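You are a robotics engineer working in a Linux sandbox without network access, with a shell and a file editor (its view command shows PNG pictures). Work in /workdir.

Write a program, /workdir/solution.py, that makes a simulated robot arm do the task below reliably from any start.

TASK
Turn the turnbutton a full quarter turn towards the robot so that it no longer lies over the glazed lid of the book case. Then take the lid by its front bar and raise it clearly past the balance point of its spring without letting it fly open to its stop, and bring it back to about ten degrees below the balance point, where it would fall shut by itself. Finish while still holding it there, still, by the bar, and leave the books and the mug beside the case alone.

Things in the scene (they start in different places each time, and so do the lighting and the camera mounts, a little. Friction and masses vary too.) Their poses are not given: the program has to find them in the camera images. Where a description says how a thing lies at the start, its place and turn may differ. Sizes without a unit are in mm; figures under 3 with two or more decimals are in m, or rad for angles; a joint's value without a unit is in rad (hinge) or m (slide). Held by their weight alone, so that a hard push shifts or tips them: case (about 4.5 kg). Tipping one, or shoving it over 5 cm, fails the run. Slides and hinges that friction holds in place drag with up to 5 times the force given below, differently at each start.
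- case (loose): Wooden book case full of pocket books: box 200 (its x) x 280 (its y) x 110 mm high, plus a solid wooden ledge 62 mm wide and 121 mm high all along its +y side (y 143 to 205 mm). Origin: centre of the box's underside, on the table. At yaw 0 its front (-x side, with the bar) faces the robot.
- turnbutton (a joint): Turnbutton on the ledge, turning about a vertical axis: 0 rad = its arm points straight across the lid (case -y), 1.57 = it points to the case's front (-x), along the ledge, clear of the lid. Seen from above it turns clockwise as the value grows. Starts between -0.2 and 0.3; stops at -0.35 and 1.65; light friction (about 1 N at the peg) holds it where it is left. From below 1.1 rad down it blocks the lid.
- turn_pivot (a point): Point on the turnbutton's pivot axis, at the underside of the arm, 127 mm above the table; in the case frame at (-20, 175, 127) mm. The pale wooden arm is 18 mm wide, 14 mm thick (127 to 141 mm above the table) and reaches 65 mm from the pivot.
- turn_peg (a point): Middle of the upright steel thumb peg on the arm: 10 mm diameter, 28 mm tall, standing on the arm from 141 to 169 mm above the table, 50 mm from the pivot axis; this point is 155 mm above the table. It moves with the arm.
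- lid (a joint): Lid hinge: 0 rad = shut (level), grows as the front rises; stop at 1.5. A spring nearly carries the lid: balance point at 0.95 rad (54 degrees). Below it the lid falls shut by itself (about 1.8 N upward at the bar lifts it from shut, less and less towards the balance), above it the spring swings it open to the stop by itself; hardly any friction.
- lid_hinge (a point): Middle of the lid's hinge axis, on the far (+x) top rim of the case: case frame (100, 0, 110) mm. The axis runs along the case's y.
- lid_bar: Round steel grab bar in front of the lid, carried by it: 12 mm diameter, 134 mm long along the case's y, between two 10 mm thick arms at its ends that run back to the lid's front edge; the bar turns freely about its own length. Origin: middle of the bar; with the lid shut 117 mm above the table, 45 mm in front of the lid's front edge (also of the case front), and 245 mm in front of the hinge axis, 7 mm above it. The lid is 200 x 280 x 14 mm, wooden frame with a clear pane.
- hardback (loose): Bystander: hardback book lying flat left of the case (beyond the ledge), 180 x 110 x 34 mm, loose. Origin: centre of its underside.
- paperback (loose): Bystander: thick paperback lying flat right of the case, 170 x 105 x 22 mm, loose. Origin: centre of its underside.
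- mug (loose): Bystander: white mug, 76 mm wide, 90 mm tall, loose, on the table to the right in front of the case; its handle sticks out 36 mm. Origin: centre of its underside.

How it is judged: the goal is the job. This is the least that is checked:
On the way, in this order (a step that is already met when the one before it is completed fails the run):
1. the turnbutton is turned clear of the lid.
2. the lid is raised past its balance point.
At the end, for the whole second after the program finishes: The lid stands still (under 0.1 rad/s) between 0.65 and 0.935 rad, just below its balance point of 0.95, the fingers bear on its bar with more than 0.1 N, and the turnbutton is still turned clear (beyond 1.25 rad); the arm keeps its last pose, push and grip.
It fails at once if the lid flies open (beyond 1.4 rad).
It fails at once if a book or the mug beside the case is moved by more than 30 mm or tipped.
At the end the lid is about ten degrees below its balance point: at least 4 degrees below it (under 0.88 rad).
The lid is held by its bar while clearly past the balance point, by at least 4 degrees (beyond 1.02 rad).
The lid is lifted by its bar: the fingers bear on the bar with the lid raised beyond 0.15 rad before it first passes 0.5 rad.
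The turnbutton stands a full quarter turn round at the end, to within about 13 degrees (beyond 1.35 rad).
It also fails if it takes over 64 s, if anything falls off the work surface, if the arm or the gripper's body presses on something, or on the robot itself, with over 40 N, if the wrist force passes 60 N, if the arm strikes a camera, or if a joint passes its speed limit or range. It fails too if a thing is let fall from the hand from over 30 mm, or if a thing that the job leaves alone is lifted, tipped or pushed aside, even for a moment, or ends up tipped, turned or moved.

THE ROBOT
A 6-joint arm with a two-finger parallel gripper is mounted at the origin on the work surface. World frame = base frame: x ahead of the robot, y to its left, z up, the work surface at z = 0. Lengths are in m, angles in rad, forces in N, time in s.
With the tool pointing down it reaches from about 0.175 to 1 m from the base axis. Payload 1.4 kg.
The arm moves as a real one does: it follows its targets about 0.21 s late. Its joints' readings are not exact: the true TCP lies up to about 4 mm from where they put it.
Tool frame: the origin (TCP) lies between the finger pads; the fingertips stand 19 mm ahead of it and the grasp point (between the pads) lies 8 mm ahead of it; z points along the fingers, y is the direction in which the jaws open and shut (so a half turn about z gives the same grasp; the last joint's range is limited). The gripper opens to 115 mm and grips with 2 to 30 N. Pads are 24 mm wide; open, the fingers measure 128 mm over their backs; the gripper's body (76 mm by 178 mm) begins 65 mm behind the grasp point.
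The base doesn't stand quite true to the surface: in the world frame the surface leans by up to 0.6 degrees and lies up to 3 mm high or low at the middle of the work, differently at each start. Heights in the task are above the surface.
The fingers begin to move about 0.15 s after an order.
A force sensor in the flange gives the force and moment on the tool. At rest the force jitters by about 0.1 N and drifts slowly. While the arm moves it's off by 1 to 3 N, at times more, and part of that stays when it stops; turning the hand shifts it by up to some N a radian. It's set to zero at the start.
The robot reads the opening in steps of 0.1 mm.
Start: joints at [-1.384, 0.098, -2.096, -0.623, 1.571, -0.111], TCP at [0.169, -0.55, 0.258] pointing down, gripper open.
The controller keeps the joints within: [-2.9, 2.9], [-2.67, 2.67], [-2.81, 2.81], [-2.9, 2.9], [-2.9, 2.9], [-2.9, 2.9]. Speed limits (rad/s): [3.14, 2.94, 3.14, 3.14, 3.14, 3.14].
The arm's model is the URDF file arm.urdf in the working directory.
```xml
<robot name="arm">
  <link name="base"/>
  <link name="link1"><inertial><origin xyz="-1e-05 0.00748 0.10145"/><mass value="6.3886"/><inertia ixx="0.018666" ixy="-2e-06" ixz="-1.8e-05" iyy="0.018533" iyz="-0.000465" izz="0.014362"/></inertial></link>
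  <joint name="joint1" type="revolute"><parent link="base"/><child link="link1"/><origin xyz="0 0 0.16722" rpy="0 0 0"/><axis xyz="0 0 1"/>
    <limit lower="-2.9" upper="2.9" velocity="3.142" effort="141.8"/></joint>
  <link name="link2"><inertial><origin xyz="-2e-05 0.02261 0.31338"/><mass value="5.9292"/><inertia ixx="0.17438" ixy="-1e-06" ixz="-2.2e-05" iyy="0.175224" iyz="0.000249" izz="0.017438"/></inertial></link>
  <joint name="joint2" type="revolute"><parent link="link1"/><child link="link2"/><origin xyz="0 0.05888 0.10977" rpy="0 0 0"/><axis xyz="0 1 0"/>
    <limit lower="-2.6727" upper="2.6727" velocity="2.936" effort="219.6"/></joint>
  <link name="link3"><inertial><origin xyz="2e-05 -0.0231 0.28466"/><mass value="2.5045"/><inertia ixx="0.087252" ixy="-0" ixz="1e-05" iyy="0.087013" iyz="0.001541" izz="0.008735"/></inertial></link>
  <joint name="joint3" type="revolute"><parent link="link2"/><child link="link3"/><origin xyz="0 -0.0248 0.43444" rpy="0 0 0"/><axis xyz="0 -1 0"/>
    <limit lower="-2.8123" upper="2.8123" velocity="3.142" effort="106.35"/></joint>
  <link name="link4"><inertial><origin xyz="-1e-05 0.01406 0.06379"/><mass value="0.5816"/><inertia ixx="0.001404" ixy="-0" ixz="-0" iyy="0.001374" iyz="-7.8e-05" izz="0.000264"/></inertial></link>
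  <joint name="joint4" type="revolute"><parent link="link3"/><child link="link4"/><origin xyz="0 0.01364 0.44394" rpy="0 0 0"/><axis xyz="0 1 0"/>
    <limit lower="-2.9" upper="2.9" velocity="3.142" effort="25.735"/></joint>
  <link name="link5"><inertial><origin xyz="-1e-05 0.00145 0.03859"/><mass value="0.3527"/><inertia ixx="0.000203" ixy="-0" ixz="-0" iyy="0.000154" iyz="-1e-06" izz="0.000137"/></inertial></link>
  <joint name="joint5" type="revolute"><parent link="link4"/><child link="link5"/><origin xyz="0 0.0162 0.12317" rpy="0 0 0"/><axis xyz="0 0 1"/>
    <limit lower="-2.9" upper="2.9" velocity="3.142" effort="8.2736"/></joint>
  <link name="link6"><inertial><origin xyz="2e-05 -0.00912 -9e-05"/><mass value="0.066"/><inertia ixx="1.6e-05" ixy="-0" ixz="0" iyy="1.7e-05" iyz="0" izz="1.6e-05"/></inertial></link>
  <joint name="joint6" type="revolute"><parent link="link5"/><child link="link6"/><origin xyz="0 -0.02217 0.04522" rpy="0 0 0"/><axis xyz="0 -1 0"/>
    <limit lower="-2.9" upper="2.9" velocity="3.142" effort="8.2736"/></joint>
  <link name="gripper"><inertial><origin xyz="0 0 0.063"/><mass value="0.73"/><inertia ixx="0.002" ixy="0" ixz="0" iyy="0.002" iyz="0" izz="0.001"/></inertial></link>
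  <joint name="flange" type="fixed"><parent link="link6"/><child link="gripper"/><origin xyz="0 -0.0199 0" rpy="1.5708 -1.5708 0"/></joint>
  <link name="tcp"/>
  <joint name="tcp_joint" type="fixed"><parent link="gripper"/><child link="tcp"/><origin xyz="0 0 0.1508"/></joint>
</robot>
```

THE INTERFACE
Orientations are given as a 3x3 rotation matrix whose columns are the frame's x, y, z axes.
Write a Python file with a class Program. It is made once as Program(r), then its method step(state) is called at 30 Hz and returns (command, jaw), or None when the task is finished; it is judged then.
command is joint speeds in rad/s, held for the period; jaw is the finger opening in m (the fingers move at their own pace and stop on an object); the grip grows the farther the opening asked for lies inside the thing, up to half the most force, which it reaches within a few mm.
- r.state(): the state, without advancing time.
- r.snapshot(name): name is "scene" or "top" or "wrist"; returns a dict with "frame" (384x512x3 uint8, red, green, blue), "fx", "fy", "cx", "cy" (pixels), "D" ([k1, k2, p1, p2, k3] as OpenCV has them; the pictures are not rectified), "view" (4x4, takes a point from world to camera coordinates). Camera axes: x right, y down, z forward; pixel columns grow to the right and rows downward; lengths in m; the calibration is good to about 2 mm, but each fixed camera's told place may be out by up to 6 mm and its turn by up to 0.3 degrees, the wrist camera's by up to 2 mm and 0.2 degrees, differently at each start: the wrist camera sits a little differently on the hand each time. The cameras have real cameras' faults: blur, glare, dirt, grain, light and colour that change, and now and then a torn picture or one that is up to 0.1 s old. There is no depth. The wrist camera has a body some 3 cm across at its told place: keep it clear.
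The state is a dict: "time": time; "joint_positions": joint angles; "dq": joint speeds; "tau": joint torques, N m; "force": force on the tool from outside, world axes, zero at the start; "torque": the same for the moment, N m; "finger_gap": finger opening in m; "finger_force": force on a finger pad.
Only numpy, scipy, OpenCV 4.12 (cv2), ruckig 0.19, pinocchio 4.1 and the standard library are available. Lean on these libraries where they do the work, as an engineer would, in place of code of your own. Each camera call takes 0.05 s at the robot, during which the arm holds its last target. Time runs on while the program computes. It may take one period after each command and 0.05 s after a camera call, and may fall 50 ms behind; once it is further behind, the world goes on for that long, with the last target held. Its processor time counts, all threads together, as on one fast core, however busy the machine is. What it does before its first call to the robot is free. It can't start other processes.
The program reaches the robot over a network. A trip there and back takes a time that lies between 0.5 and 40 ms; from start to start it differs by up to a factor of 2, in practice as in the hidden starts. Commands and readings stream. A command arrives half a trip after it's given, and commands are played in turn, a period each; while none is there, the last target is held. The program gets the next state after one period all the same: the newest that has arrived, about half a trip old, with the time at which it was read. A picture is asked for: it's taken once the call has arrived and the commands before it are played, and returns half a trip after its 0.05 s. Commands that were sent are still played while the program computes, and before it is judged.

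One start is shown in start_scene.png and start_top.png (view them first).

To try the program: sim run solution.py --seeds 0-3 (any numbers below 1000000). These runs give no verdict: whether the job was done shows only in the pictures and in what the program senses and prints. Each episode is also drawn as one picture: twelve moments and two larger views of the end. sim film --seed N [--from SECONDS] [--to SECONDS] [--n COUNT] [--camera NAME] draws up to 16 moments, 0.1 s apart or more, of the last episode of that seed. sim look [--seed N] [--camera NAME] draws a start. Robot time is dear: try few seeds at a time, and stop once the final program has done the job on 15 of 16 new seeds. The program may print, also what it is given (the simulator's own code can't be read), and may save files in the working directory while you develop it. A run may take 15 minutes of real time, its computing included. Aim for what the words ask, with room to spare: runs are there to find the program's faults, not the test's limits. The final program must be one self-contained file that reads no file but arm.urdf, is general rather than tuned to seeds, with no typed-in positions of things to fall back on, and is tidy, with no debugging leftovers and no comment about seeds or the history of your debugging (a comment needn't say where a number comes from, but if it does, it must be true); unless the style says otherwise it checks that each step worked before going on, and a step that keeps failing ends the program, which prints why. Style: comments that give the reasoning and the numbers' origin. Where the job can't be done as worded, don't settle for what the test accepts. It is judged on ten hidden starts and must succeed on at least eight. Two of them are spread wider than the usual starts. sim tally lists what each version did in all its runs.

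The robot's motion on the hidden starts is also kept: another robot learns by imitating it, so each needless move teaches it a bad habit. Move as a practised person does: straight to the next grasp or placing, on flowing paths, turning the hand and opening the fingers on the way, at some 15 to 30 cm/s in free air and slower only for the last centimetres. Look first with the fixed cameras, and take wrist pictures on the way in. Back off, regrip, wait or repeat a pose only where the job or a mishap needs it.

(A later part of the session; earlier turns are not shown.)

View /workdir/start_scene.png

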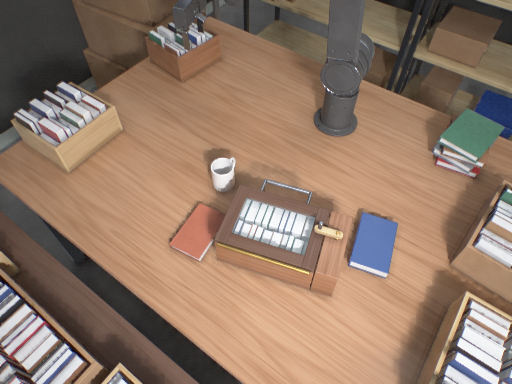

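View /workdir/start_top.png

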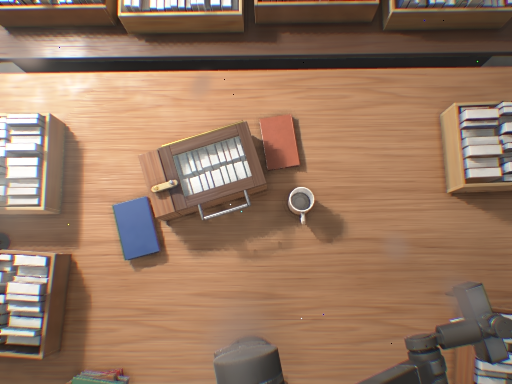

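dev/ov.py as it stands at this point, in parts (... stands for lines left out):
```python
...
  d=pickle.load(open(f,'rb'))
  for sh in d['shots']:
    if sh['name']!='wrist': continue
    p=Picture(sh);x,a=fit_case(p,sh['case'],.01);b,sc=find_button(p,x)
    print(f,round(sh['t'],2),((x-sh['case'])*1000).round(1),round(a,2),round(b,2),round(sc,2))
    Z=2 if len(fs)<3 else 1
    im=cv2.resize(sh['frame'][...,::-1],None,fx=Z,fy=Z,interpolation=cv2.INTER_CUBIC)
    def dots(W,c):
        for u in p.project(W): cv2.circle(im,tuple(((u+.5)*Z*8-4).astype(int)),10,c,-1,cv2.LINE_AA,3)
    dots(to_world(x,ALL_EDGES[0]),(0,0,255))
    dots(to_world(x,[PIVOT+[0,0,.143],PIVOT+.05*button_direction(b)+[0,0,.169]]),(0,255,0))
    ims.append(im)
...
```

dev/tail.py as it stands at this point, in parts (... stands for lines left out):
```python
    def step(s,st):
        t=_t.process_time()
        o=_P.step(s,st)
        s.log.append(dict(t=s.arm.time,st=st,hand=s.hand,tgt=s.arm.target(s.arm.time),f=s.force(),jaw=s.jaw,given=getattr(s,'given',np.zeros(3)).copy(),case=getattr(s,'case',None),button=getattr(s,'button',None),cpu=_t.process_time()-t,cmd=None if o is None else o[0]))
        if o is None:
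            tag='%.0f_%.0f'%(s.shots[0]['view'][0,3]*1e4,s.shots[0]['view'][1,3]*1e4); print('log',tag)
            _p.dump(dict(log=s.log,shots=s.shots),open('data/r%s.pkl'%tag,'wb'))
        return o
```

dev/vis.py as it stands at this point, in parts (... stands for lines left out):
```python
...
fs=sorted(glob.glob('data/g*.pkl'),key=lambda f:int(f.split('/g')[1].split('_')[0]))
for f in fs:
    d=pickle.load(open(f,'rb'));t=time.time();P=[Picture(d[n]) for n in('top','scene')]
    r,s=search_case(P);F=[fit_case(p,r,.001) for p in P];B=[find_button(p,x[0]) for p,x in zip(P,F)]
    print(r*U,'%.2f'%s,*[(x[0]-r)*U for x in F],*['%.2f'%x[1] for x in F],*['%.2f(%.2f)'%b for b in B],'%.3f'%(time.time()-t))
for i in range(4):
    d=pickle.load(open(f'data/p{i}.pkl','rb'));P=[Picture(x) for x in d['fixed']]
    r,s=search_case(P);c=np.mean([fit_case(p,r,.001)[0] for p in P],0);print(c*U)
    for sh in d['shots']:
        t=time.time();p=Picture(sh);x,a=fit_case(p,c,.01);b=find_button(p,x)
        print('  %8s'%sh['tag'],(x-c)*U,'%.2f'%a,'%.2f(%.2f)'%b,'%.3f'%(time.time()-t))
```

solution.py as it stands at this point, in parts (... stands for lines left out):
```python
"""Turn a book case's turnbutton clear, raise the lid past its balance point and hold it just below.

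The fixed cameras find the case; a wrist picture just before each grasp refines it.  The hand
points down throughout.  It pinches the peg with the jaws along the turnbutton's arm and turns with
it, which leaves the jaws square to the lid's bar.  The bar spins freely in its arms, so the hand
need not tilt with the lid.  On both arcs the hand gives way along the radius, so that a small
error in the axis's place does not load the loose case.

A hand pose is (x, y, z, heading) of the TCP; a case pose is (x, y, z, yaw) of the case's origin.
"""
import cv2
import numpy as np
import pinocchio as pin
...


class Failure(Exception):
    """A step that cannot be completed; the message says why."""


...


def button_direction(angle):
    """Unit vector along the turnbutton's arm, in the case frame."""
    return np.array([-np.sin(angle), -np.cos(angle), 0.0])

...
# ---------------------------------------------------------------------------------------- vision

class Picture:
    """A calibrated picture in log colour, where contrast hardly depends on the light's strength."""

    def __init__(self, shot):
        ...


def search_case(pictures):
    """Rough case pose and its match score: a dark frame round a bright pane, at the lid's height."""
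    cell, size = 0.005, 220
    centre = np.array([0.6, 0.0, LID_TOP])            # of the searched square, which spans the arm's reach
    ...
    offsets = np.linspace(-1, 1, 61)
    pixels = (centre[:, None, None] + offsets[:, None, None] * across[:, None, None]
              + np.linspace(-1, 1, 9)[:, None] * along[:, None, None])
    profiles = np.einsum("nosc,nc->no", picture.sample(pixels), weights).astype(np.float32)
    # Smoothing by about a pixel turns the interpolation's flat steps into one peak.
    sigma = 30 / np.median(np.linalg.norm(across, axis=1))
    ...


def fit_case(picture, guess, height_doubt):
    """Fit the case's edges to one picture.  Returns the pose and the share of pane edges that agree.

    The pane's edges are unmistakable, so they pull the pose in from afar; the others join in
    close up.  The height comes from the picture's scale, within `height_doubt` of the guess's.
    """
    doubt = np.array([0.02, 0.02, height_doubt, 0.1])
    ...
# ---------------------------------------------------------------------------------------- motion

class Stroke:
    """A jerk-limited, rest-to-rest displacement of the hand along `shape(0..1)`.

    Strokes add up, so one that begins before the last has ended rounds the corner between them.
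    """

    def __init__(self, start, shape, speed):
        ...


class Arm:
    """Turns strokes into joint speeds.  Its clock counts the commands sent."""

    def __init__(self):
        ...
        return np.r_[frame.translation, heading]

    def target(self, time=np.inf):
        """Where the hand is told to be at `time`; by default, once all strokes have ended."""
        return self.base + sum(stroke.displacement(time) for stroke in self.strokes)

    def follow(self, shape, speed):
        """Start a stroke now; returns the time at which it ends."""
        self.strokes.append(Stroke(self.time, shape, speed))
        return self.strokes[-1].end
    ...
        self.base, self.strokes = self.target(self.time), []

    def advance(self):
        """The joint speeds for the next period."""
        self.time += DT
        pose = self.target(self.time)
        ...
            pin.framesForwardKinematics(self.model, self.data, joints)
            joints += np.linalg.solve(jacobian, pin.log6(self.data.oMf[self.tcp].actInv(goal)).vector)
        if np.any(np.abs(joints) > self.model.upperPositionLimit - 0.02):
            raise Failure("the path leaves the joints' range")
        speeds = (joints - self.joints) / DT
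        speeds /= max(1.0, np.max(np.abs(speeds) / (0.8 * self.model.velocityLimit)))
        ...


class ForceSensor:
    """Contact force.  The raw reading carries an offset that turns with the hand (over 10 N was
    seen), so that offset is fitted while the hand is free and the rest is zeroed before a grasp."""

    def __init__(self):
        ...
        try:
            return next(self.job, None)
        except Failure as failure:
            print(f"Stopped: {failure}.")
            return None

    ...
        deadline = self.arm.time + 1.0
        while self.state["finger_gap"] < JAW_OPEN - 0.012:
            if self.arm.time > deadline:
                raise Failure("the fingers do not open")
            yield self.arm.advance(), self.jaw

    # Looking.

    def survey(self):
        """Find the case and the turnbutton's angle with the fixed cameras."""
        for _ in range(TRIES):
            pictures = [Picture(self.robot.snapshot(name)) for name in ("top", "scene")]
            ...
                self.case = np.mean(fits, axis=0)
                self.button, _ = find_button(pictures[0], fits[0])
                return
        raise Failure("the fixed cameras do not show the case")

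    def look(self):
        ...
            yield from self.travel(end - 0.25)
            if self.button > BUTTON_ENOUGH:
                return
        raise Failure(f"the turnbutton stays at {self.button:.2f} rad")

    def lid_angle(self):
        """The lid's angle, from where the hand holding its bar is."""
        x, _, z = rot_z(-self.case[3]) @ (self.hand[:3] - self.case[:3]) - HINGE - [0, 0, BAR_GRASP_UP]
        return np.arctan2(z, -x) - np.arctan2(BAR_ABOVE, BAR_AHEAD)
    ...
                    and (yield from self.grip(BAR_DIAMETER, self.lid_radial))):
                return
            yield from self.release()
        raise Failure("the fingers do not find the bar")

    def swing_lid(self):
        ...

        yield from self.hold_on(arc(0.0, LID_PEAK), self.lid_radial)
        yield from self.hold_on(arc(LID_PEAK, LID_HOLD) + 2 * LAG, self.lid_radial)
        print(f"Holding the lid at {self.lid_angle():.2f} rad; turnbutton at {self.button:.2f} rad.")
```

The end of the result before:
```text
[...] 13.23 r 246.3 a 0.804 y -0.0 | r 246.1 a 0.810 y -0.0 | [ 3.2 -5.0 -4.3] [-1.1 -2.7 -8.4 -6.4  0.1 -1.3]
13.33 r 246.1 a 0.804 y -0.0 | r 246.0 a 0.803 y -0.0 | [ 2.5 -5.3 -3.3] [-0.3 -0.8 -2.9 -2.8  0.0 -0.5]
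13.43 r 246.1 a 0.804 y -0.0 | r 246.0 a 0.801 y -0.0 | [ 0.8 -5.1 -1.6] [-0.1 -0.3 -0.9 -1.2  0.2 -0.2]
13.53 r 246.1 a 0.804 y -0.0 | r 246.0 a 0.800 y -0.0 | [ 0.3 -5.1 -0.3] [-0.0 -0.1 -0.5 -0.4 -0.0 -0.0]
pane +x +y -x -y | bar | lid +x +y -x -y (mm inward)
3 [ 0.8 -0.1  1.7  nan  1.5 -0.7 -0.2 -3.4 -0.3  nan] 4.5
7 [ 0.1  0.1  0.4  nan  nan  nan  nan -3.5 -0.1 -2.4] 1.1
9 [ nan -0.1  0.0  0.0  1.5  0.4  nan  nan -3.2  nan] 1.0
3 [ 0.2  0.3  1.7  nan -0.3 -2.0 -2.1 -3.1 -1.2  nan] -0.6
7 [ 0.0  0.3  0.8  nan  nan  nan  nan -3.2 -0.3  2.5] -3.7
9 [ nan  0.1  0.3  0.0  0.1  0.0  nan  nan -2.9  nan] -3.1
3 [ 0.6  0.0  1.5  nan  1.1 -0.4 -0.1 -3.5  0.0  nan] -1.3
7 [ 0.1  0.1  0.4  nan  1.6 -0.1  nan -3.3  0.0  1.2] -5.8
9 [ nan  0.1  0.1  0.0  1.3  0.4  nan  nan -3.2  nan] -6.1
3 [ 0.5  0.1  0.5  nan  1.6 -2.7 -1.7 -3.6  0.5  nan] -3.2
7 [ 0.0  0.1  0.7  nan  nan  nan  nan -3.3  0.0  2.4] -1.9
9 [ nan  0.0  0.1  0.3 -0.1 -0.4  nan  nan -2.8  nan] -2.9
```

```bash
cd /workdir; cat > solution.py <<'E'
"""Turn a book case's turnbutton clear, raise the lid past its balance point and hold it just below.

The fixed cameras find the case.  A wrist picture on the way down to the peg refines its pose, and
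another on the way up checks the turnbutton and fixes the bar's place.  The hand points down
throughout.  It pinches the peg with the jaws along the turnbutton's arm and turns with it, which
leaves the jaws square to the lid's bar.  The bar spins freely in its arms, so the hand need not
tilt with the lid.  On both arcs the hand gives way sideways, so that small errors in the path do
not shove the loose case.

A hand pose is (x, y, z, heading) of the TCP; a case pose is (x, y, z, yaw) of the case's origin.
"""
import cv2
import numpy as np
import pinocchio as pin
from ruckig import InputParameter, Ruckig, Trajectory
from scipy.optimize import least_squares

DT = 1 / 30
LAG = 0.21                      # the arm follows its targets this late

# The case in its own frame, from the task's description.
LID_HALF = (0.100, 0.140)
LID_TOP = 0.124
LEDGE_NEAR, LEDGE_TOP = 0.143, 0.121
PIVOT = np.array([-0.020, 0.175, 0.0])
ARM_TOP, ARM_HALF_WIDTH = 0.141, 0.009
BUTTON_STOPS = (-0.35, 1.65)
PEG_ORBIT, PEG_TOP, PEG_DIAMETER = 0.050, 0.169, 0.010
HINGE = np.array([0.100, 0.0, 0.110])
BAR_AHEAD, BAR_ABOVE = 0.245, 0.007
BAR_HALF_LENGTH, BAR_DIAMETER = 0.067, 0.012
BALANCE = 0.95
# Measured in wrist pictures: the lid's frame is 35 mm wide and the glass lies 4 mm below its top.
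PANE_HALF, GLASS_DEPTH = (0.065, 0.105), 0.004

# What the job asks for.
BUTTON_GOAL = 1.62              # the peg trails the hand's target by about 0.05 rad, leaving a quarter turn
BUTTON_ENOUGH = 1.43            # leaves 0.08 rad for measuring error above the required 1.35
LID_PEAK = BALANCE + np.radians(11)       # clearly past, yet 0.26 rad short of "flown open"
LID_HOLD = BALANCE - np.radians(10)
LID_TOLERANCE = np.radians(3)

# TCP heights above the case's underside; the fingertips stand 19 mm beyond the TCP.
TIP = 0.019
CRUISE_Z = PEG_TOP + TIP + 0.070          # about the starting height; the wrist camera sees arm and pane
CLEAR_Z = PEG_TOP + TIP + 0.012           # tips pass over the peg, even with the fixed cameras' errors
PEG_GRASP_Z = ARM_TOP + TIP + 0.009       # tips 9 mm above the arm, 19 mm of peg between the pads
BAR_GRASP_UP = 0.004            # TCP above the bar's axis: 15 mm of pad below it, where its load pulls
JAW_OPEN = 0.040                # 14 mm to spare each side; the inner finger clears the lid by 18 mm
SQUEEZE = 0.003                 # asking this far inside a thing gives the full 15 N grip

FREE_SPEED, NEAR_SPEED, LID_SPEED = 0.28, 0.11, 0.16
BUTTON_RATE = 1.4               # rad/s, 7 cm/s at the peg
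ACCELERATION, JERK = 0.6, 3.0
TURN_LENGTH = 0.15              # m of travel that a radian of heading counts as when timing a move

FORCE_ERROR = 1.5               # N: about the force sensor's error in motion
TOUCH_FORCE = 8.0               # N: well above that error
JAM_FORCE = 30.0                # N: six times the stiffest turnbutton's drag, half the wrist's limit
STIFFNESS = 8000.0              # N/m: roughly that of the arm holding the case
GIVE_RATE, GIVE_LIMIT = 10.0, 0.012       # 1/s, m
TRIES = 3

# How far a fit may move the case's (x, y, z, yaw) from the estimate before it.
DOUBT_FIXED = np.array([0.02, 0.02, 0.001, 0.1])      # too far off to tell the height
DOUBT_WRIST = np.array([0.02, 0.02, 0.010, 0.1])
DOUBT_CLOSE = np.array([0.01, 0.01, 0.002, 0.004])    # sees only one corner of the lid


class Failure(Exception):
    """A step that cannot be completed; the message says why."""


def rot_z(angle):
    c, s = np.cos(angle), np.sin(angle)
    return np.array([[c, -s, 0.0], [s, c, 0.0], [0.0, 0.0, 1.0]])


def to_world(case, points):
    return np.asarray(points) @ rot_z(case[3]).T + case[:3]


def to_case(case, point):
    return (point - case[:3]) @ rot_z(case[3])


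def button_direction(angle):
    """Unit vector along the turnbutton's arm, in the case frame."""
    return np.array([-np.sin(angle), -np.cos(angle), 0.0])


def hand_at_peg(case, angle, height):
    point = PIVOT + PEG_ORBIT * button_direction(angle) + [0, 0, height]
    return np.r_[to_world(case, point), case[3] - angle]


def hand_at_bar(case, angle):
    c, s = np.cos(angle), np.sin(angle)
    point = HINGE + [BAR_ABOVE * s - BAR_AHEAD * c, 0.0, BAR_ABOVE * c + BAR_AHEAD * s + BAR_GRASP_UP]
    return np.r_[to_world(case, point), case[3] - np.pi / 2]


# ---------------------------------------------------------------------------------------- vision

class Picture:
    """A calibrated picture in log colour, where contrast hardly depends on the light's strength."""

    def __init__(self, shot):
        # The median removes dead pixels; the offset keeps grain in the shadows from dominating.
        self.image = np.log(cv2.medianBlur(shot["frame"], 3).astype(np.float32) + 20)
        self.matrix = np.array([[shot["fx"], 0, shot["cx"]], [0, shot["fy"], shot["cy"]], [0, 0, 1]])
        self.distortion = np.asarray(shot["D"], float)
        self.view = np.asarray(shot["view"], float)
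        self.eye = np.linalg.inv(self.view)[:3, 3]

    def project(self, points):
        local = points.reshape(-1, 3) @ self.view[:3, :3].T + self.view[:3, 3]
        pixels, _ = cv2.projectPoints(local, np.zeros(3), np.zeros(3), self.matrix, self.distortion)
        return pixels.reshape(*points.shape[:-1], 2)

    def contains(self, pixels):
        height, width = self.image.shape[:2]
        return np.all((pixels > 2) & (pixels < [width - 3, height - 3]), axis=-1)

    def sample(self, pixels):
        grid = pixels.reshape(len(pixels), -1, 2).astype(np.float32)
        colours = cv2.remap(self.image, grid, None, cv2.INTER_LINEAR, borderMode=cv2.BORDER_REPLICATE)
        return colours.reshape(*pixels.shape[:-1], 3)


# Weights on log (red, green, blue) that tell the materials apart.
BRIGHT = np.array([0.4, 0.4, 0.2])
STEEL = np.array([-1.0, 0.0, 1.0])        # greyer than wood
PANE = np.array([-0.5, 0.5, 1.0])         # brighter and greyer than the lid's dark frame


def search_case(pictures):
    """Rough case pose and its match score: a dark frame round a bright pane, at the lid's height."""
    cell, size = 0.005, 220
    centre = np.array([0.6, 0.0, LID_TOP])            # of the searched square, which spans the arm's reach
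    rows, cols = (round(2 * half / cell) for half in LID_HALF)
    border = round((LID_HALF[0] - PANE_HALF[0]) / cell)
    template = np.zeros((rows, cols), np.float32)
    template[border:-border, border:-border] = 1
    # Wood is darkest, and paper stands out most, in the blue channel.
    blues = [cv2.GaussianBlur(picture.image[..., 2], (0, 0), 0.7) for picture in pictures]
    best_score, best_case = -np.inf, None
    for yaw in np.arange(-1.2, 1.21, 0.06):           # the front faces the robot, more or less
        turn = rot_z(yaw)
        corner = centre - turn @ [size * cell / 2, size * cell / 2, 0]
        grid_to_world = np.vstack([np.c_[turn[:, 1] * cell, turn[:, 0] * cell, corner], [0, 0, 1]])
        scores = 0
        for picture, blue in zip(pictures, blues):
            plan = cv2.warpPerspective(blue, picture.matrix @ picture.view[:3] @ grid_to_world, (size, size),
                                       flags=cv2.INTER_LINEAR | cv2.WARP_INVERSE_MAP,
                                       borderMode=cv2.BORDER_REPLICATE)
            scores = scores + cv2.matchTemplate(plan, template, cv2.TM_CCOEFF_NORMED) / len(pictures)
        _, score, _, (col, row) = cv2.minMaxLoc(scores)
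        if score > best_score:
            x, y, _ = corner + turn @ [(row + (rows - 1) / 2) * cell, (col + (cols - 1) / 2) * cell, 0]
            best_score, best_case = score, np.array([x, y, 0.0, yaw])
    return best_case, best_score


def rectangle(x0, x1, y0, y1, z):
    """The +x, +y, -x and -y sides as (start, end), anticlockwise: the inside lies to their left."""
    corners = np.array([(x1, y0, z), (x1, y1, z), (x0, y1, z), (x0, y0, z)])
    return list(zip(corners, np.roll(corners, -1, axis=0)))


def case_edges(eye):
    """The pane's edges and the other edges seen from `eye` (case frame), as (start, end, weights).

    The colour, under those weights, rises towards each edge's left.
    """
    pane = []
    for start, end in rectangle(-PANE_HALF[0], PANE_HALF[0], -PANE_HALF[1], PANE_HALF[1], LID_TOP):
        # Where the frame's inner wall faces the camera, the dark reaches down to the glass.
        drop = [0, 0, GLASS_DEPTH * (np.cross(end - start, eye - start)[2] > 0)]
        pane.append((start - drop, end - drop, PANE))
    bar_x, radius = HINGE[0] - BAR_AHEAD, BAR_DIAMETER / 2
    bar = rectangle(bar_x - radius, bar_x + radius, -BAR_HALF_LENGTH, BAR_HALF_LENGTH, HINGE[2] + BAR_ABOVE)
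    lid = rectangle(-LID_HALF[0], LID_HALF[0], -LID_HALF[1], LID_HALF[1], LID_TOP)
    # Beside the ledge the dark of the lid runs on across the gap, up to the ledge's own edge.
    lid[1] = rectangle(-LID_HALF[0], LID_HALF[0], 0.0, LEDGE_NEAR, LEDGE_TOP)[1]
    return pane, [(*side, STEEL) for side in bar[::2]] + [(*side, -BRIGHT) for side in lid]


def find_edges(picture, case, edges, reach):
    """Cut the edges into 13 mm pieces and look for each within `reach` of where it should be.

    Returns, for the pieces in view, their middles, the pixels where they are seen and their normals.
    """
    middles, halves, weights = [], [], []
    for start, end, weight in edges:
        count = round(np.linalg.norm(end - start) / 0.013)
        middles += [start + (end - start) * (i + 0.5) / count for i in range(count)]
        halves += [(end - start) * 0.4 / count] * count
        weights += [weight] * count
    middles, halves = np.array(middles), np.array(halves)
    lefts = np.cross([0, 0, 1], halves)
    lefts *= reach / np.linalg.norm(lefts, axis=1, keepdims=True)
    centre, along, across = picture.project(to_world(case, [middles, middles + halves, middles + lefts]))
    along, across = along - centre, across - centre
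    offsets = np.linspace(-1, 1, 61)
    pixels = (centre[:, None, None] + offsets[:, None, None] * across[:, None, None]
              + np.linspace(-1, 1, 5)[:, None] * along[:, None, None])
    profiles = np.einsum("nosc,nc->no", picture.sample(pixels), weights).astype(np.float32)
    # Smoothing by about a pixel turns the interpolation's flat steps into one peak.
    samples_per_pixel = len(offsets) / 2 / np.median(np.linalg.norm(across, axis=1))
    profiles = cv2.GaussianBlur(profiles, (0, 1), samples_per_pixel, borderType=cv2.BORDER_REPLICATE)
    seen = centre + offsets[np.gradient(profiles, axis=1).argmax(axis=1), None] * across
    normals = along[:, ::-1] * [1, -1] / np.linalg.norm(along, axis=1, keepdims=True)
    use = picture.contains(centre) & picture.contains(seen)
    return middles[use], seen[use], normals[use]


def edge_misses(pose, picture, points, seen, normals):
    return np.sum((picture.project(to_world(pose, points)) - seen) * normals, axis=1)


def fit_case(picture, guess, doubt):
    """Fit the case's edges to one picture.  Returns the pose and the share of pane edges that agree.

    The pane's edges are unmistakable, so they pull the pose in from afar; the others join in close up.
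    """
    def residuals(pose, *found):
        return np.r_[edge_misses(pose, picture, *found), (pose - guess) / doubt]

    def loss(z):
        # Cauchy for the edges, to discount those under a finger or glare; plain squares for the guess.
        rho = np.array([np.log1p(z), 1 / (1 + z), -1 / (1 + z) ** 2])
        rho[:, -4:] = z[-4:], np.ones(4), np.zeros(4)
        return rho

    pane, others = case_edges(to_case(guess, picture.eye))
    case, fewest = guess, 6
    for edges, reach, pixels in ((pane, 0.020, 6.0), (pane, 0.008, 2.0), (pane + others, 0.004, 1.0)):
        found = find_edges(picture, case, edges, reach)
        if len(found[0]) < fewest:
            return guess, 0.0
        case = least_squares(residuals, case, args=found, loss=loss, f_scale=pixels, x_scale=doubt,
                             ftol=1e-4, max_nfev=20).x
    found = find_edges(picture, case, pane, 0.008)
    if len(found[0]) < fewest:
        return guess, 0.0
    return case, np.mean(np.abs(edge_misses(case, picture, *found)) < 2.5)


def find_button(picture, case, highest=BUTTON_STOPS[1]):
    """The turnbutton's angle and its match score: a pale arm, with the peg's round top above it."""
    angles = np.arange(BUTTON_STOPS[0] - 0.05, highest + 0.1, 0.015)
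    along = np.array([button_direction(angle) for angle in angles])
    across = np.cross([0, 0, 1], along)

    def colours(radii, sides, z):
        points = PIVOT + [0, 0, z] + along[:, None] * radii[:, None] + across[:, None] * sides[:, None]
        return picture.sample(picture.project(to_world(case, points)))

    def strips(*sides):
        radii, offsets = np.meshgrid(np.linspace(0.015, 0.058, 9), sides)
        return colours(radii.ravel(), offsets.ravel(), ARM_TOP).mean(axis=1)

    def ring(radius):
        around = np.linspace(0, 2 * np.pi, 12, endpoint=False)
        return colours(PEG_ORBIT + radius * np.cos(around), radius * np.sin(around), PEG_TOP)

    inside, outside = ARM_HALF_WIDTH - 0.002, ARM_HALF_WIDTH + 0.002
    arm = (strips(-inside, 0, inside) - strips(-outside, outside)) @ BRIGHT
    # The peg's top is seen against the arm, the lid or a book: any step in colour at its rim counts,
    # capped so that no single strong edge can stand in for the whole circle.
    top, rim = ring(0.3 * PEG_DIAMETER), ring(0.7 * PEG_DIAMETER)
    middle = top.mean(axis=1, keepdims=True)
    peg = np.minimum(np.linalg.norm(rim - middle, axis=2), 0.6) - np.linalg.norm(top - middle, axis=2)
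    scores = arm + peg.mean(axis=1)
    return angles[scores.argmax()], scores.max()


# ---------------------------------------------------------------------------------------- motion

class Stroke:
    """A jerk-limited, rest-to-rest displacement of the hand along `shape(0..1)`.

    Strokes add up, so one that begins before the last has ended rounds the corner between them.
    """

    def __init__(self, start, shape, speed):
        self.start, self.shape, self.origin = start, shape, shape(0.0)
        steps = np.diff([shape(s) for s in np.linspace(0, 1, 17)], axis=0)
        self.length = max(np.linalg.norm(steps[:, :3], axis=1).sum(),
                          TURN_LENGTH * abs(steps[:, 3].sum()), 1e-6)
        limits = InputParameter(1)
        limits.target_position = [self.length]
        limits.max_velocity, limits.max_acceleration, limits.max_jerk = [speed], [ACCELERATION], [JERK]
        self.profile = Trajectory(1)
        Ruckig(1).calculate(limits, self.profile)
        self.end = start + self.profile.duration

    def displacement(self, time):
        travelled = self.profile.at_time(np.clip(time, self.start, self.end) - self.start)[0][0]
        return self.shape(travelled / self.length) - self.origin


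class Arm:
    """Turns strokes into joint speeds.  Its clock counts the commands sent."""

    def __init__(self):
        self.model = pin.buildModelFromUrdf("arm.urdf")
        self.data = self.model.createData()
        self.tcp = self.model.getFrameId("tcp")
        self.time = 0.0
        self.joints, self.base, self.strokes = None, None, []

    def begin(self, joints):
        self.joints = np.array(joints, float)
        self.stop_at(self.pose(joints))

    def stop_at(self, pose):
        self.base, self.strokes = pose.copy(), []

    def pose(self, joints):
        pin.framesForwardKinematics(self.model, self.data, np.asarray(joints, float))
        frame = self.data.oMf[self.tcp]
        # Headings are reckoned about -60 degrees, the middle of the range the job uses.
        x, y, _ = rot_z(np.pi / 3) @ frame.rotation[:, 0]
        return np.r_[frame.translation, np.arctan2(y, x) - np.pi / 3]

    def target(self, time=np.inf):
        """Where the hand is told to be at `time`; by default, once all strokes have ended."""
        return self.base + sum(stroke.displacement(time) for stroke in self.strokes)

    def follow(self, shape, speed):
        """Start a stroke now; returns the time at which it ends."""
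        self.strokes.append(Stroke(self.time, shape, speed))
        return self.strokes[-1].end

    def move_to(self, goal, speed):
        shift = goal - self.target()
        return self.follow(lambda s: s * shift, speed)

    def move_to_height(self, z, speed):
        goal = self.target()
        goal[2] = z
        return self.move_to(goal, speed)

    def advance(self):
        """The joint speeds for the next period."""
        self.time += DT
        pose = self.target(self.time)
        goal = pin.SE3(rot_z(pose[3]) @ np.diag([1.0, -1.0, -1.0]), pose[:3])
        joints = self.joints.copy()
        for _ in range(3):
            jacobian = pin.computeFrameJacobian(self.model, self.data, joints, self.tcp)
            pin.framesForwardKinematics(self.model, self.data, joints)
            joints += np.linalg.solve(jacobian, pin.log6(self.data.oMf[self.tcp].actInv(goal)).vector)
        if np.any(np.abs(joints) > self.model.upperPositionLimit - 0.02):
            raise Failure("the path leaves the joints' range")
        speeds = (joints - self.joints) / DT
        speeds /= max(1.0, np.max(np.abs(speeds) / (0.8 * self.model.velocityLimit)))
        self.joints += speeds * DT
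        return speeds


class ForceSensor:
    """Contact force.  The raw reading carries an offset that turns with the hand (over 10 N was
    seen), so that offset is fitted while the hand is free and the rest is zeroed before contact."""

    def __init__(self):
        self.free = []
        self.turning, self.fixed = np.zeros(3), np.zeros(3)

    def note_free(self, heading, force):
        self.free.append((rot_z(heading), np.array(force)))

    def zero(self):
        design = np.vstack([np.c_[turn[:2, :2], np.eye(2)] for turn, _ in self.free])
        readings = np.concatenate([force[:2] for _, force in self.free])
        self.turning = np.r_[np.linalg.lstsq(design, readings, rcond=1e-2)[0][:2], 0.0]
        self.fixed = np.mean([force - turn @ self.turning for turn, force in self.free[-6:]], axis=0)

    def contact(self, heading, force):
        return force - rot_z(heading) @ self.turning - self.fixed


class Compliance:
    """Shifts the hand's target by what it takes to relieve a load.

    The part of the shift that the lagging arm has yet to carry out is allowed for; otherwise a
    stiff contact would ring.
    """

    def __init__(self):
        self.ordered, self.done = np.zeros(3), np.zeros(3)

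    def shift(self, load):
        excess = load * (1 - FORCE_ERROR / max(np.linalg.norm(load), FORCE_ERROR))
        self.done += (self.ordered - self.done) * DT / LAG
        step = GIVE_RATE * DT * (excess / STIFFNESS - (self.ordered - self.done))
        if np.linalg.norm(self.ordered + step) > GIVE_LIMIT:
            return np.zeros(3)
        self.ordered += step
        return step


# --------------------------------------------------------------------------------------- the job

class Program:
    """The job is one generator, which yields a command each period."""

    def __init__(self, r):
        cv2.setNumThreads(1)
        self.robot = r
        self.arm = Arm()
        self.sensor = ForceSensor()
        self.compliance = Compliance()
        self.jaw = JAW_OPEN
        self.state = self.hand = self.case = self.button = None
        self.job = self.run()

    def step(self, state):
        self.state = state
        self.hand = self.arm.pose(state["joint_positions"])
        try:
            return next(self.job, None)
        except Failure as failure:
            print(f"Stopped: {failure}.")
            return None

    def run(self):
        self.arm.begin(self.state["joint_positions"])
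        self.survey()
        yield from self.turn_button()
        yield from self.take_bar()
        yield from self.swing_lid()

    # Moving and gripping.

    def force(self):
        return self.sensor.contact(self.hand[3], self.state["force"])

    def free_tick(self):
        self.sensor.note_free(self.hand[3], self.state["force"])
        return self.arm.advance(), self.jaw

    def holding_tick(self, tangent):
        """One period with a thing in hand, giving way to any load across its path."""
        force = self.force()
        self.arm.base[:3] += self.compliance.shift(force - (force @ tangent) * tangent)
        return self.arm.advance(), self.jaw

    def travel(self, until):
        while self.arm.time < until:
            yield self.free_tick()

    def holds(self, diameter):
        return abs(self.state["finger_gap"] - diameter) < 0.003 and self.state["finger_force"] > 1.0

    def grasp(self, goal, diameter, tangent):
        """Lower the open fingers round a thing and close them; True once they hold it."""
        self.sensor.zero()
        end = self.arm.move_to(goal, NEAR_SPEED)
        # The fingers need 0.35 s to get there, so they meet the thing just after the lagging arm settles.
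        while self.arm.time < end + 0.15:
            if self.force()[2] > TOUCH_FORCE:         # landed on something
                self.arm.stop_at(self.hand)
                return False
            if self.arm.time > end - 0.1:
                self.jaw = diameter - SQUEEZE
            yield self.free_tick()
        self.sensor.zero()
        self.compliance = Compliance()
        firm = 0
        while firm < 2 and self.arm.time < end + 1.0:
            yield self.holding_tick(tangent())
            firm = firm + 1 if self.holds(diameter) else 0
        return firm >= 2

    def carry(self, until, diameter, tangent):
        """Run the strokes with a thing in hand; stops, and returns False, if it jams or is lost."""
        while self.arm.time < until:
            if np.linalg.norm(self.force()) > JAM_FORCE or self.state["finger_gap"] < diameter - 0.0025:
                self.arm.stop_at(self.hand)
                yield self.arm.advance(), self.jaw
                return False
            yield self.holding_tick(tangent())
        return True

    def let_go(self, diameter):
        """Open the fingers and, once they are off the thing, start rising; returns the rise's end."""
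        self.jaw = JAW_OPEN
        deadline = self.arm.time + 1.0
        while self.state["finger_gap"] < diameter + 0.002:
            if self.arm.time > deadline:
                raise Failure("the fingers do not open")
            yield self.arm.advance(), self.jaw
        return self.arm.move_to_height(self.case[2] + CLEAR_Z, FREE_SPEED)

    # Looking.

    def survey(self):
        """Find the case and the turnbutton's angle with the fixed cameras."""
        for _ in range(TRIES):
            pictures = [Picture(self.robot.snapshot(name)) for name in ("top", "scene")]
            rough, score = search_case(pictures)
            if score > 0.55:                          # the case scores about 0.8 to 0.9
                fits = [fit_case(picture, rough, DOUBT_FIXED)[0] for picture in pictures]
                self.case = np.mean(fits, axis=0)
                # It starts across the lid, so only that part of its range is searched.
                self.button, _ = find_button(pictures[0], fits[0], highest=0.5)
                return
        raise Failure("the fixed cameras do not show the case")

    def look(self, doubt):
        """Refine the case's pose and the turnbutton's angle from the wrist."""
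        for _ in range(3 * TRIES):                    # a torn or smeared picture is simply taken again
            picture = Picture(self.robot.snapshot("wrist"))
            case, agreement = fit_case(picture, self.case, doubt)
            button, score = find_button(picture, case)
            if agreement > 0.6 and score > 0.3:
                self.case, self.button = case, button
                return
            yield from self.travel(self.arm.time + 0.1)
        raise Failure("the wrist camera does not show the lid and the turnbutton")

    # The steps.

    def peg_tangent(self):
        return rot_z(self.hand[3])[:, 0]              # square to the jaws, which lie along the arm

    def push_peg_round(self):
        case, start = self.case, self.button
        end = self.arm.follow(lambda s: hand_at_peg(case, start + s * (BUTTON_GOAL - start), PEG_GRASP_Z),
                              BUTTON_RATE * TURN_LENGTH)
        # The fingers answer 0.15 s late, so they open when the lagging arm has all but arrived.
        yield from self.carry(end + 0.15, PEG_DIAMETER, self.peg_tangent)

    def turn_button(self):
        for _ in range(TRIES):
            # Curve down towards the peg; the picture is taken once the sideways motion has died
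            # away, and the last stroke takes over as the one to the clear height slows.
            end = self.arm.move_to(hand_at_peg(self.case, self.button, CRUISE_Z), FREE_SPEED)
            yield from self.travel(end - 0.35)
            self.arm.move_to_height(self.case[2] + CLEAR_Z, NEAR_SPEED)
            yield from self.travel(end + LAG)
            yield from self.look(DOUBT_WRIST)
            goal = hand_at_peg(self.case, self.button, PEG_GRASP_Z)
            if (yield from self.grasp(goal, PEG_DIAMETER, self.peg_tangent)):
                yield from self.push_peg_round()
            risen = yield from self.let_go(PEG_DIAMETER)
            yield from self.travel(self.arm.time + 0.2)       # fingers out of the way, arm hardly moving yet
            yield from self.look(DOUBT_CLOSE)
            if self.button > BUTTON_ENOUGH:
                return
            yield from self.travel(risen)
        raise Failure(f"the turnbutton stays at {self.button:.2f} rad")

    def lid_angle(self):
        """The lid's angle, from where the hand holding its bar is."""
        x, _, z = to_case(self.case, self.hand[:3]) - HINGE - [0, 0, BAR_GRASP_UP]
        return np.arctan2(z, -x) - np.arctan2(BAR_ABOVE, BAR_AHEAD)

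    def bar_tangent(self):
        angle = self.lid_angle()
        return rot_z(self.case[3]) @ [np.sin(angle), 0.0, np.cos(angle)]

    def take_bar(self):
        for _ in range(TRIES):
            # The way to the bar leads out through the jaws' open side, so it can begin during the rise.
            goal = hand_at_bar(self.case, 0.0)
            end = self.arm.move_to(np.r_[goal[:2], self.case[2] + CLEAR_Z, goal[3]], FREE_SPEED)
            yield from self.travel(end - 0.55)        # the tips need 0.7 s to come down to the bar's top
            if (yield from self.grasp(goal, BAR_DIAMETER, self.bar_tangent)):
                return
            yield from self.travel((yield from self.let_go(BAR_DIAMETER)) + 2 * LAG)
            case, agreement = fit_case(Picture(self.robot.snapshot("wrist")), self.case, DOUBT_CLOSE)
            if agreement > 0.6:
                self.case = case
        raise Failure("the fingers do not find the bar")

    def move_lid(self, start, stop, settle):
        end = self.arm.follow(lambda s: hand_at_bar(self.case, start + s * (stop - start)), LID_SPEED)
        if not (yield from self.carry(end + settle, BAR_DIAMETER, self.bar_tangent)):
            raise Failure(f"the lid jammed or the bar slipped out at {self.lid_angle():.2f} rad")

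    def swing_lid(self):
        yield from self.move_lid(0.0, LID_PEAK, 0.0)
        # The arm is still catching up here, so the lid goes a little higher yet.
        if self.lid_angle() < LID_PEAK - 2 * LID_TOLERANCE:
            raise Failure(f"the lid rose only to {self.lid_angle():.2f} rad")
        yield from self.move_lid(LID_PEAK, LID_HOLD, 2 * LAG)
        if abs(self.lid_angle() - LID_HOLD) > LID_TOLERANCE or not self.holds(BAR_DIAMETER):
            raise Failure(f"the lid is not held where it should be, at {self.lid_angle():.2f} rad")
        print(f"Holding the lid at {self.lid_angle():.2f} rad; turnbutton at {self.button:.2f} rad.")
E
sed -i 's/fit_case(p,r,.001)/fit_case(p,r,DOUBT_FIXED)/g; s/fit_case(p,c,.01)/fit_case(p,c,DOUBT_WRIST)/' dev/vis.py
python3 dev/vis.py
python3 - <<'E'
s=open('/workdir/dev/ov.py').read()
s=s.replace("fit_case(p,sh['case'],.01)","fit_case(p,sh['case'],DOUBT_WRIST if sh['t']<5.5 else DOUBT_CLOSE)").replace("ALL_EDGES[0]","find_edges(p,x,sum(case_edges(to_case(x,p.eye)),[]),.002)[0]")
open('/workdir/dev/ov.py','w').write(s)
s=open('/workdir/dev/tail.py').read()
s=s.replace("getattr(s,'given',np.zeros(3)).copy()","s.compliance.ordered.copy()").replace("        if o is None:\n","        if o is None:\n            s.robot.snapshot('top'); s.robot.snapshot('scene')\n")
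open('/workdir/dev/tail.py','w').write(s)
E
python3 dev/ov.py
```

```text
[607.5 -82.5   0.    0. ] 0.88 [ 2.7 -1.   0.5  0.9] [-9.2 -3.5  0.9  5.5] 1.00 1.00 0.23(0.26) 0.25(0.67) 0.122
[621.7 -49.4   0.  180. ] 0.84 [-2.2  1.7 -0.1 26.6] [10.8 -3.8 -0.1 24.5] 1.00 1.00 -0.17(0.73) -0.40(0.49) 0.109
[596.3 -62.8   0.   60. ] 0.88 [ 1.  -4.9  0.2  1.6] [-2.2  2.3  0.2 10.1] 1.00 1.00 0.28(0.74) 0.29(0.83) 0.111
[568.2  -7.2   0.  300. ] 0.88 [ -2.3  -1.2   0.6 -15.3] [  2.5   5.8   0.3 -10.2] 1.00 1.00 -0.04(0.80) -0.05(0.45) 0.117
[ 575.4  -48.     0.  -240. ] 0.90 [ -1.9  -1.2   0.4 -27.9] [ -0.8  -0.7   1.  -18. ] 1.00 1.00 0.29(0.74) 0.29(0.73) 0.120
[564.   90.9   0.  300. ] 0.90 [ -1.8  -2.    0.4 -27.5] [  1.2  -3.    0.9 -18.4] 1.00 1.00 -0.04(0.61) 0.02(0.62) 0.123
[643.5 -14.9   0.   60. ] 0.87 [-3.3  1.1  0.5  7.6] [ 4.   3.1  1.3 10.8] 1.00 1.00 -0.16(0.66) -0.17(0.55) 0.106
[ 570.5  -46.8    0.  -240. ] 0.89 [ 1.7 -3.8  0.6 21.4] [-1.5  0.2  0.7 19.2] 1.00 1.00 0.31(0.83) 0.31(0.88) 0.115
[ 565.2  -70.3    0.  -300. ] 0.88 [-3.5 -1.4  0.5  9.9] [ 4.7  1.5  0.8 14.6] 1.00 1.00 -0.05(0.81) -0.04(0.52) 0.121
[624.6  -3.1   0.  660. ] 0.93 [ 2.2 -1.3  0.2  3.6] [-2.4  4.1  0.9  7.6] 1.00 1.00 -0.07(0.58) -0.05(0.54) 0.104
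[ 605.6  -29.7    0.  -240. ] 0.89 [-4.6 -1.4  0.4 10.8] [-0.1  3.8  1.  15.3] 1.00 1.00 -0.13(0.56) -0.11(0.66) 0.110
[ 602.2  -85.5    0.  -240. ] 0.80 [ -6.1   0.5   0.6 -33.6] [  3.5  -0.1   0.5 -32.7] 1.00 1.00 0.13(0.35) 0.14(0.82) 0.144
[604.3 -84.9   0.7   3.5]
      move [ -3.   -8.1   4.5 -10.1] 0.62 0.46(0.28) 0.023
      move [-2.2  2.5  3.7 -0.7] 0.83 0.17(0.79) 0.022
      move [ 2.6  0.3 10.4  7.8] 0.94 0.19(0.83) 0.021
     still [ 1.  -2.9  4.6  4.9] 1.00 0.25(1.06) 0.019
     still [ 1.  -2.9  4.7  4.6] 1.00 0.25(1.08) 0.018
      down [ 1.  -3.1  4.9  3.9] 1.00 0.25(1.02) 0.018
       low [ 1.1 -3.   4.2  5.4] 0.97 0.25(1.07) 0.017
       end [ 0.2 -0.8  4.1  0.4] 1.00 0.23(1.00) 0.017
   barmove [-1.6  6.2  0.8 -0.9] 0.85 0.46(0.24) 0.017
       bar [-1.1 -1.3  4.4  2.8] 0.93 0.73(0.19) 0.016
[624.4  -1.8   0.5 665.6]
      move [-13.1  -3.6  -0.3  12.4] 0.69 -0.28(0.34) 0.020
      move [-11.1  -8.1   1.4  -4.6] 0.73 -0.08(0.46) 0.019
      move [-0.9 -5.3 15.   1. ] 0.53 -0.14(0.61) 0.020
     still [-2.6 -6.3  0.7  2.5] 0.92 -0.04(1.02) 0.020
     still [-2.6 -6.3  0.7  3.6] 0.92 -0.05(1.02) 0.019
      down [-2.8 -6.5  0.7  1.6] 0.94 -0.04(0.98) 0.018
       low [-2.7 -6.4 -0.1  1.3] 0.94 -0.04(0.97) 0.019
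       end [-5.4 -6.7 -1.1  2.6] 1.00 -0.05(1.13) 0.018
   barmove [ -8.6  -3.3 -10.   -0.5] 0.48 0.32(0.25) 0.024
       bar [-5.6 -6.1 -2.5  3.2] 0.72 0.58(0.26) 0.019
[ 601.2  -85.3    0.5 -272.5]
      move [ -1.6  -6.6  -2.3 -11.1] 0.88 0.32(0.47) 0.018
      move [ 2.   0.7  1.2 -8.1] 0.78 0.13(1.13) 0.018
      move [3.7 0.3 2.4 3.3] 0.85 0.10(1.01) 0.020
     still [ 1.9 -2.1 -1.4 -4.5] 1.00 0.16(1.22) 0.019
     still [ 1.8 -2.1 -1.4 -4.6] 1.00 0.16(1.21) 0.018
      down [ 1.6 -2.1 -1.4 -4.3] 0.97 0.14(1.14) 0.018
       low [ 1.9 -1.9 -1.9 -5. ] 0.97 0.16(1.22) 0.019
       end [ 2.2  1.  -2.7 -4.9] 1.00 0.13(0.99) 0.018
   barmove [ 2.5  6.3 -5.7 -6.9] 0.70 0.92(0.19) 0.019
       bar [ 1.4  0.6 -2.8 -4.8] 0.90 1.04(0.18) 0.017
[563.7  88.5   0.7 277.8]
      move [ -1.5  -7.1   1.8 -22.1] 0.86 -0.23(0.28) 0.021
      move [-3.7  1.9  3.9 -7.9] 0.87 -0.02(0.75) 0.020
      move [ 3.4  1.4  7.2 13.9] 0.74 -0.02(0.90) 0.018
     still [ 1.9 -0.9  0.7  1.6] 0.95 -0.01(1.16) 0.017
     still [ 1.9 -1.   0.9  1.1] 0.95 -0.01(1.15) 0.017
      down [ 1.8 -0.8 -2.8  0.3] 0.94 0.01(1.08) 0.017
       low [ 2.1 -0.9  0.2  1.3] 0.94 0.01(1.13) 0.016
       end [-1.6 -2.4  1.  -6. ] 1.00 -0.04(1.37) 0.016
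   barmove [-3.1  5.7 -6.2 -8.9] 0.63 0.77(0.17) 0.018
       bar [-1.4 -2.7 -0.5 -8.6] 0.90 1.10(0.21) 0.017
data/r-525_5143.pkl 3.23 [ 0.9 -3.   5.3  5.7] 1.0 0.25 1.07
data/r-525_5143.pkl 3.37 [ 0.4 -3.2  4.8  2.7] 1.0 0.23 1.04
data/r-525_5143.pkl 6.77 [-0.2  4.1 -3.1 -2.3] 0.42 1.51 0.79
```

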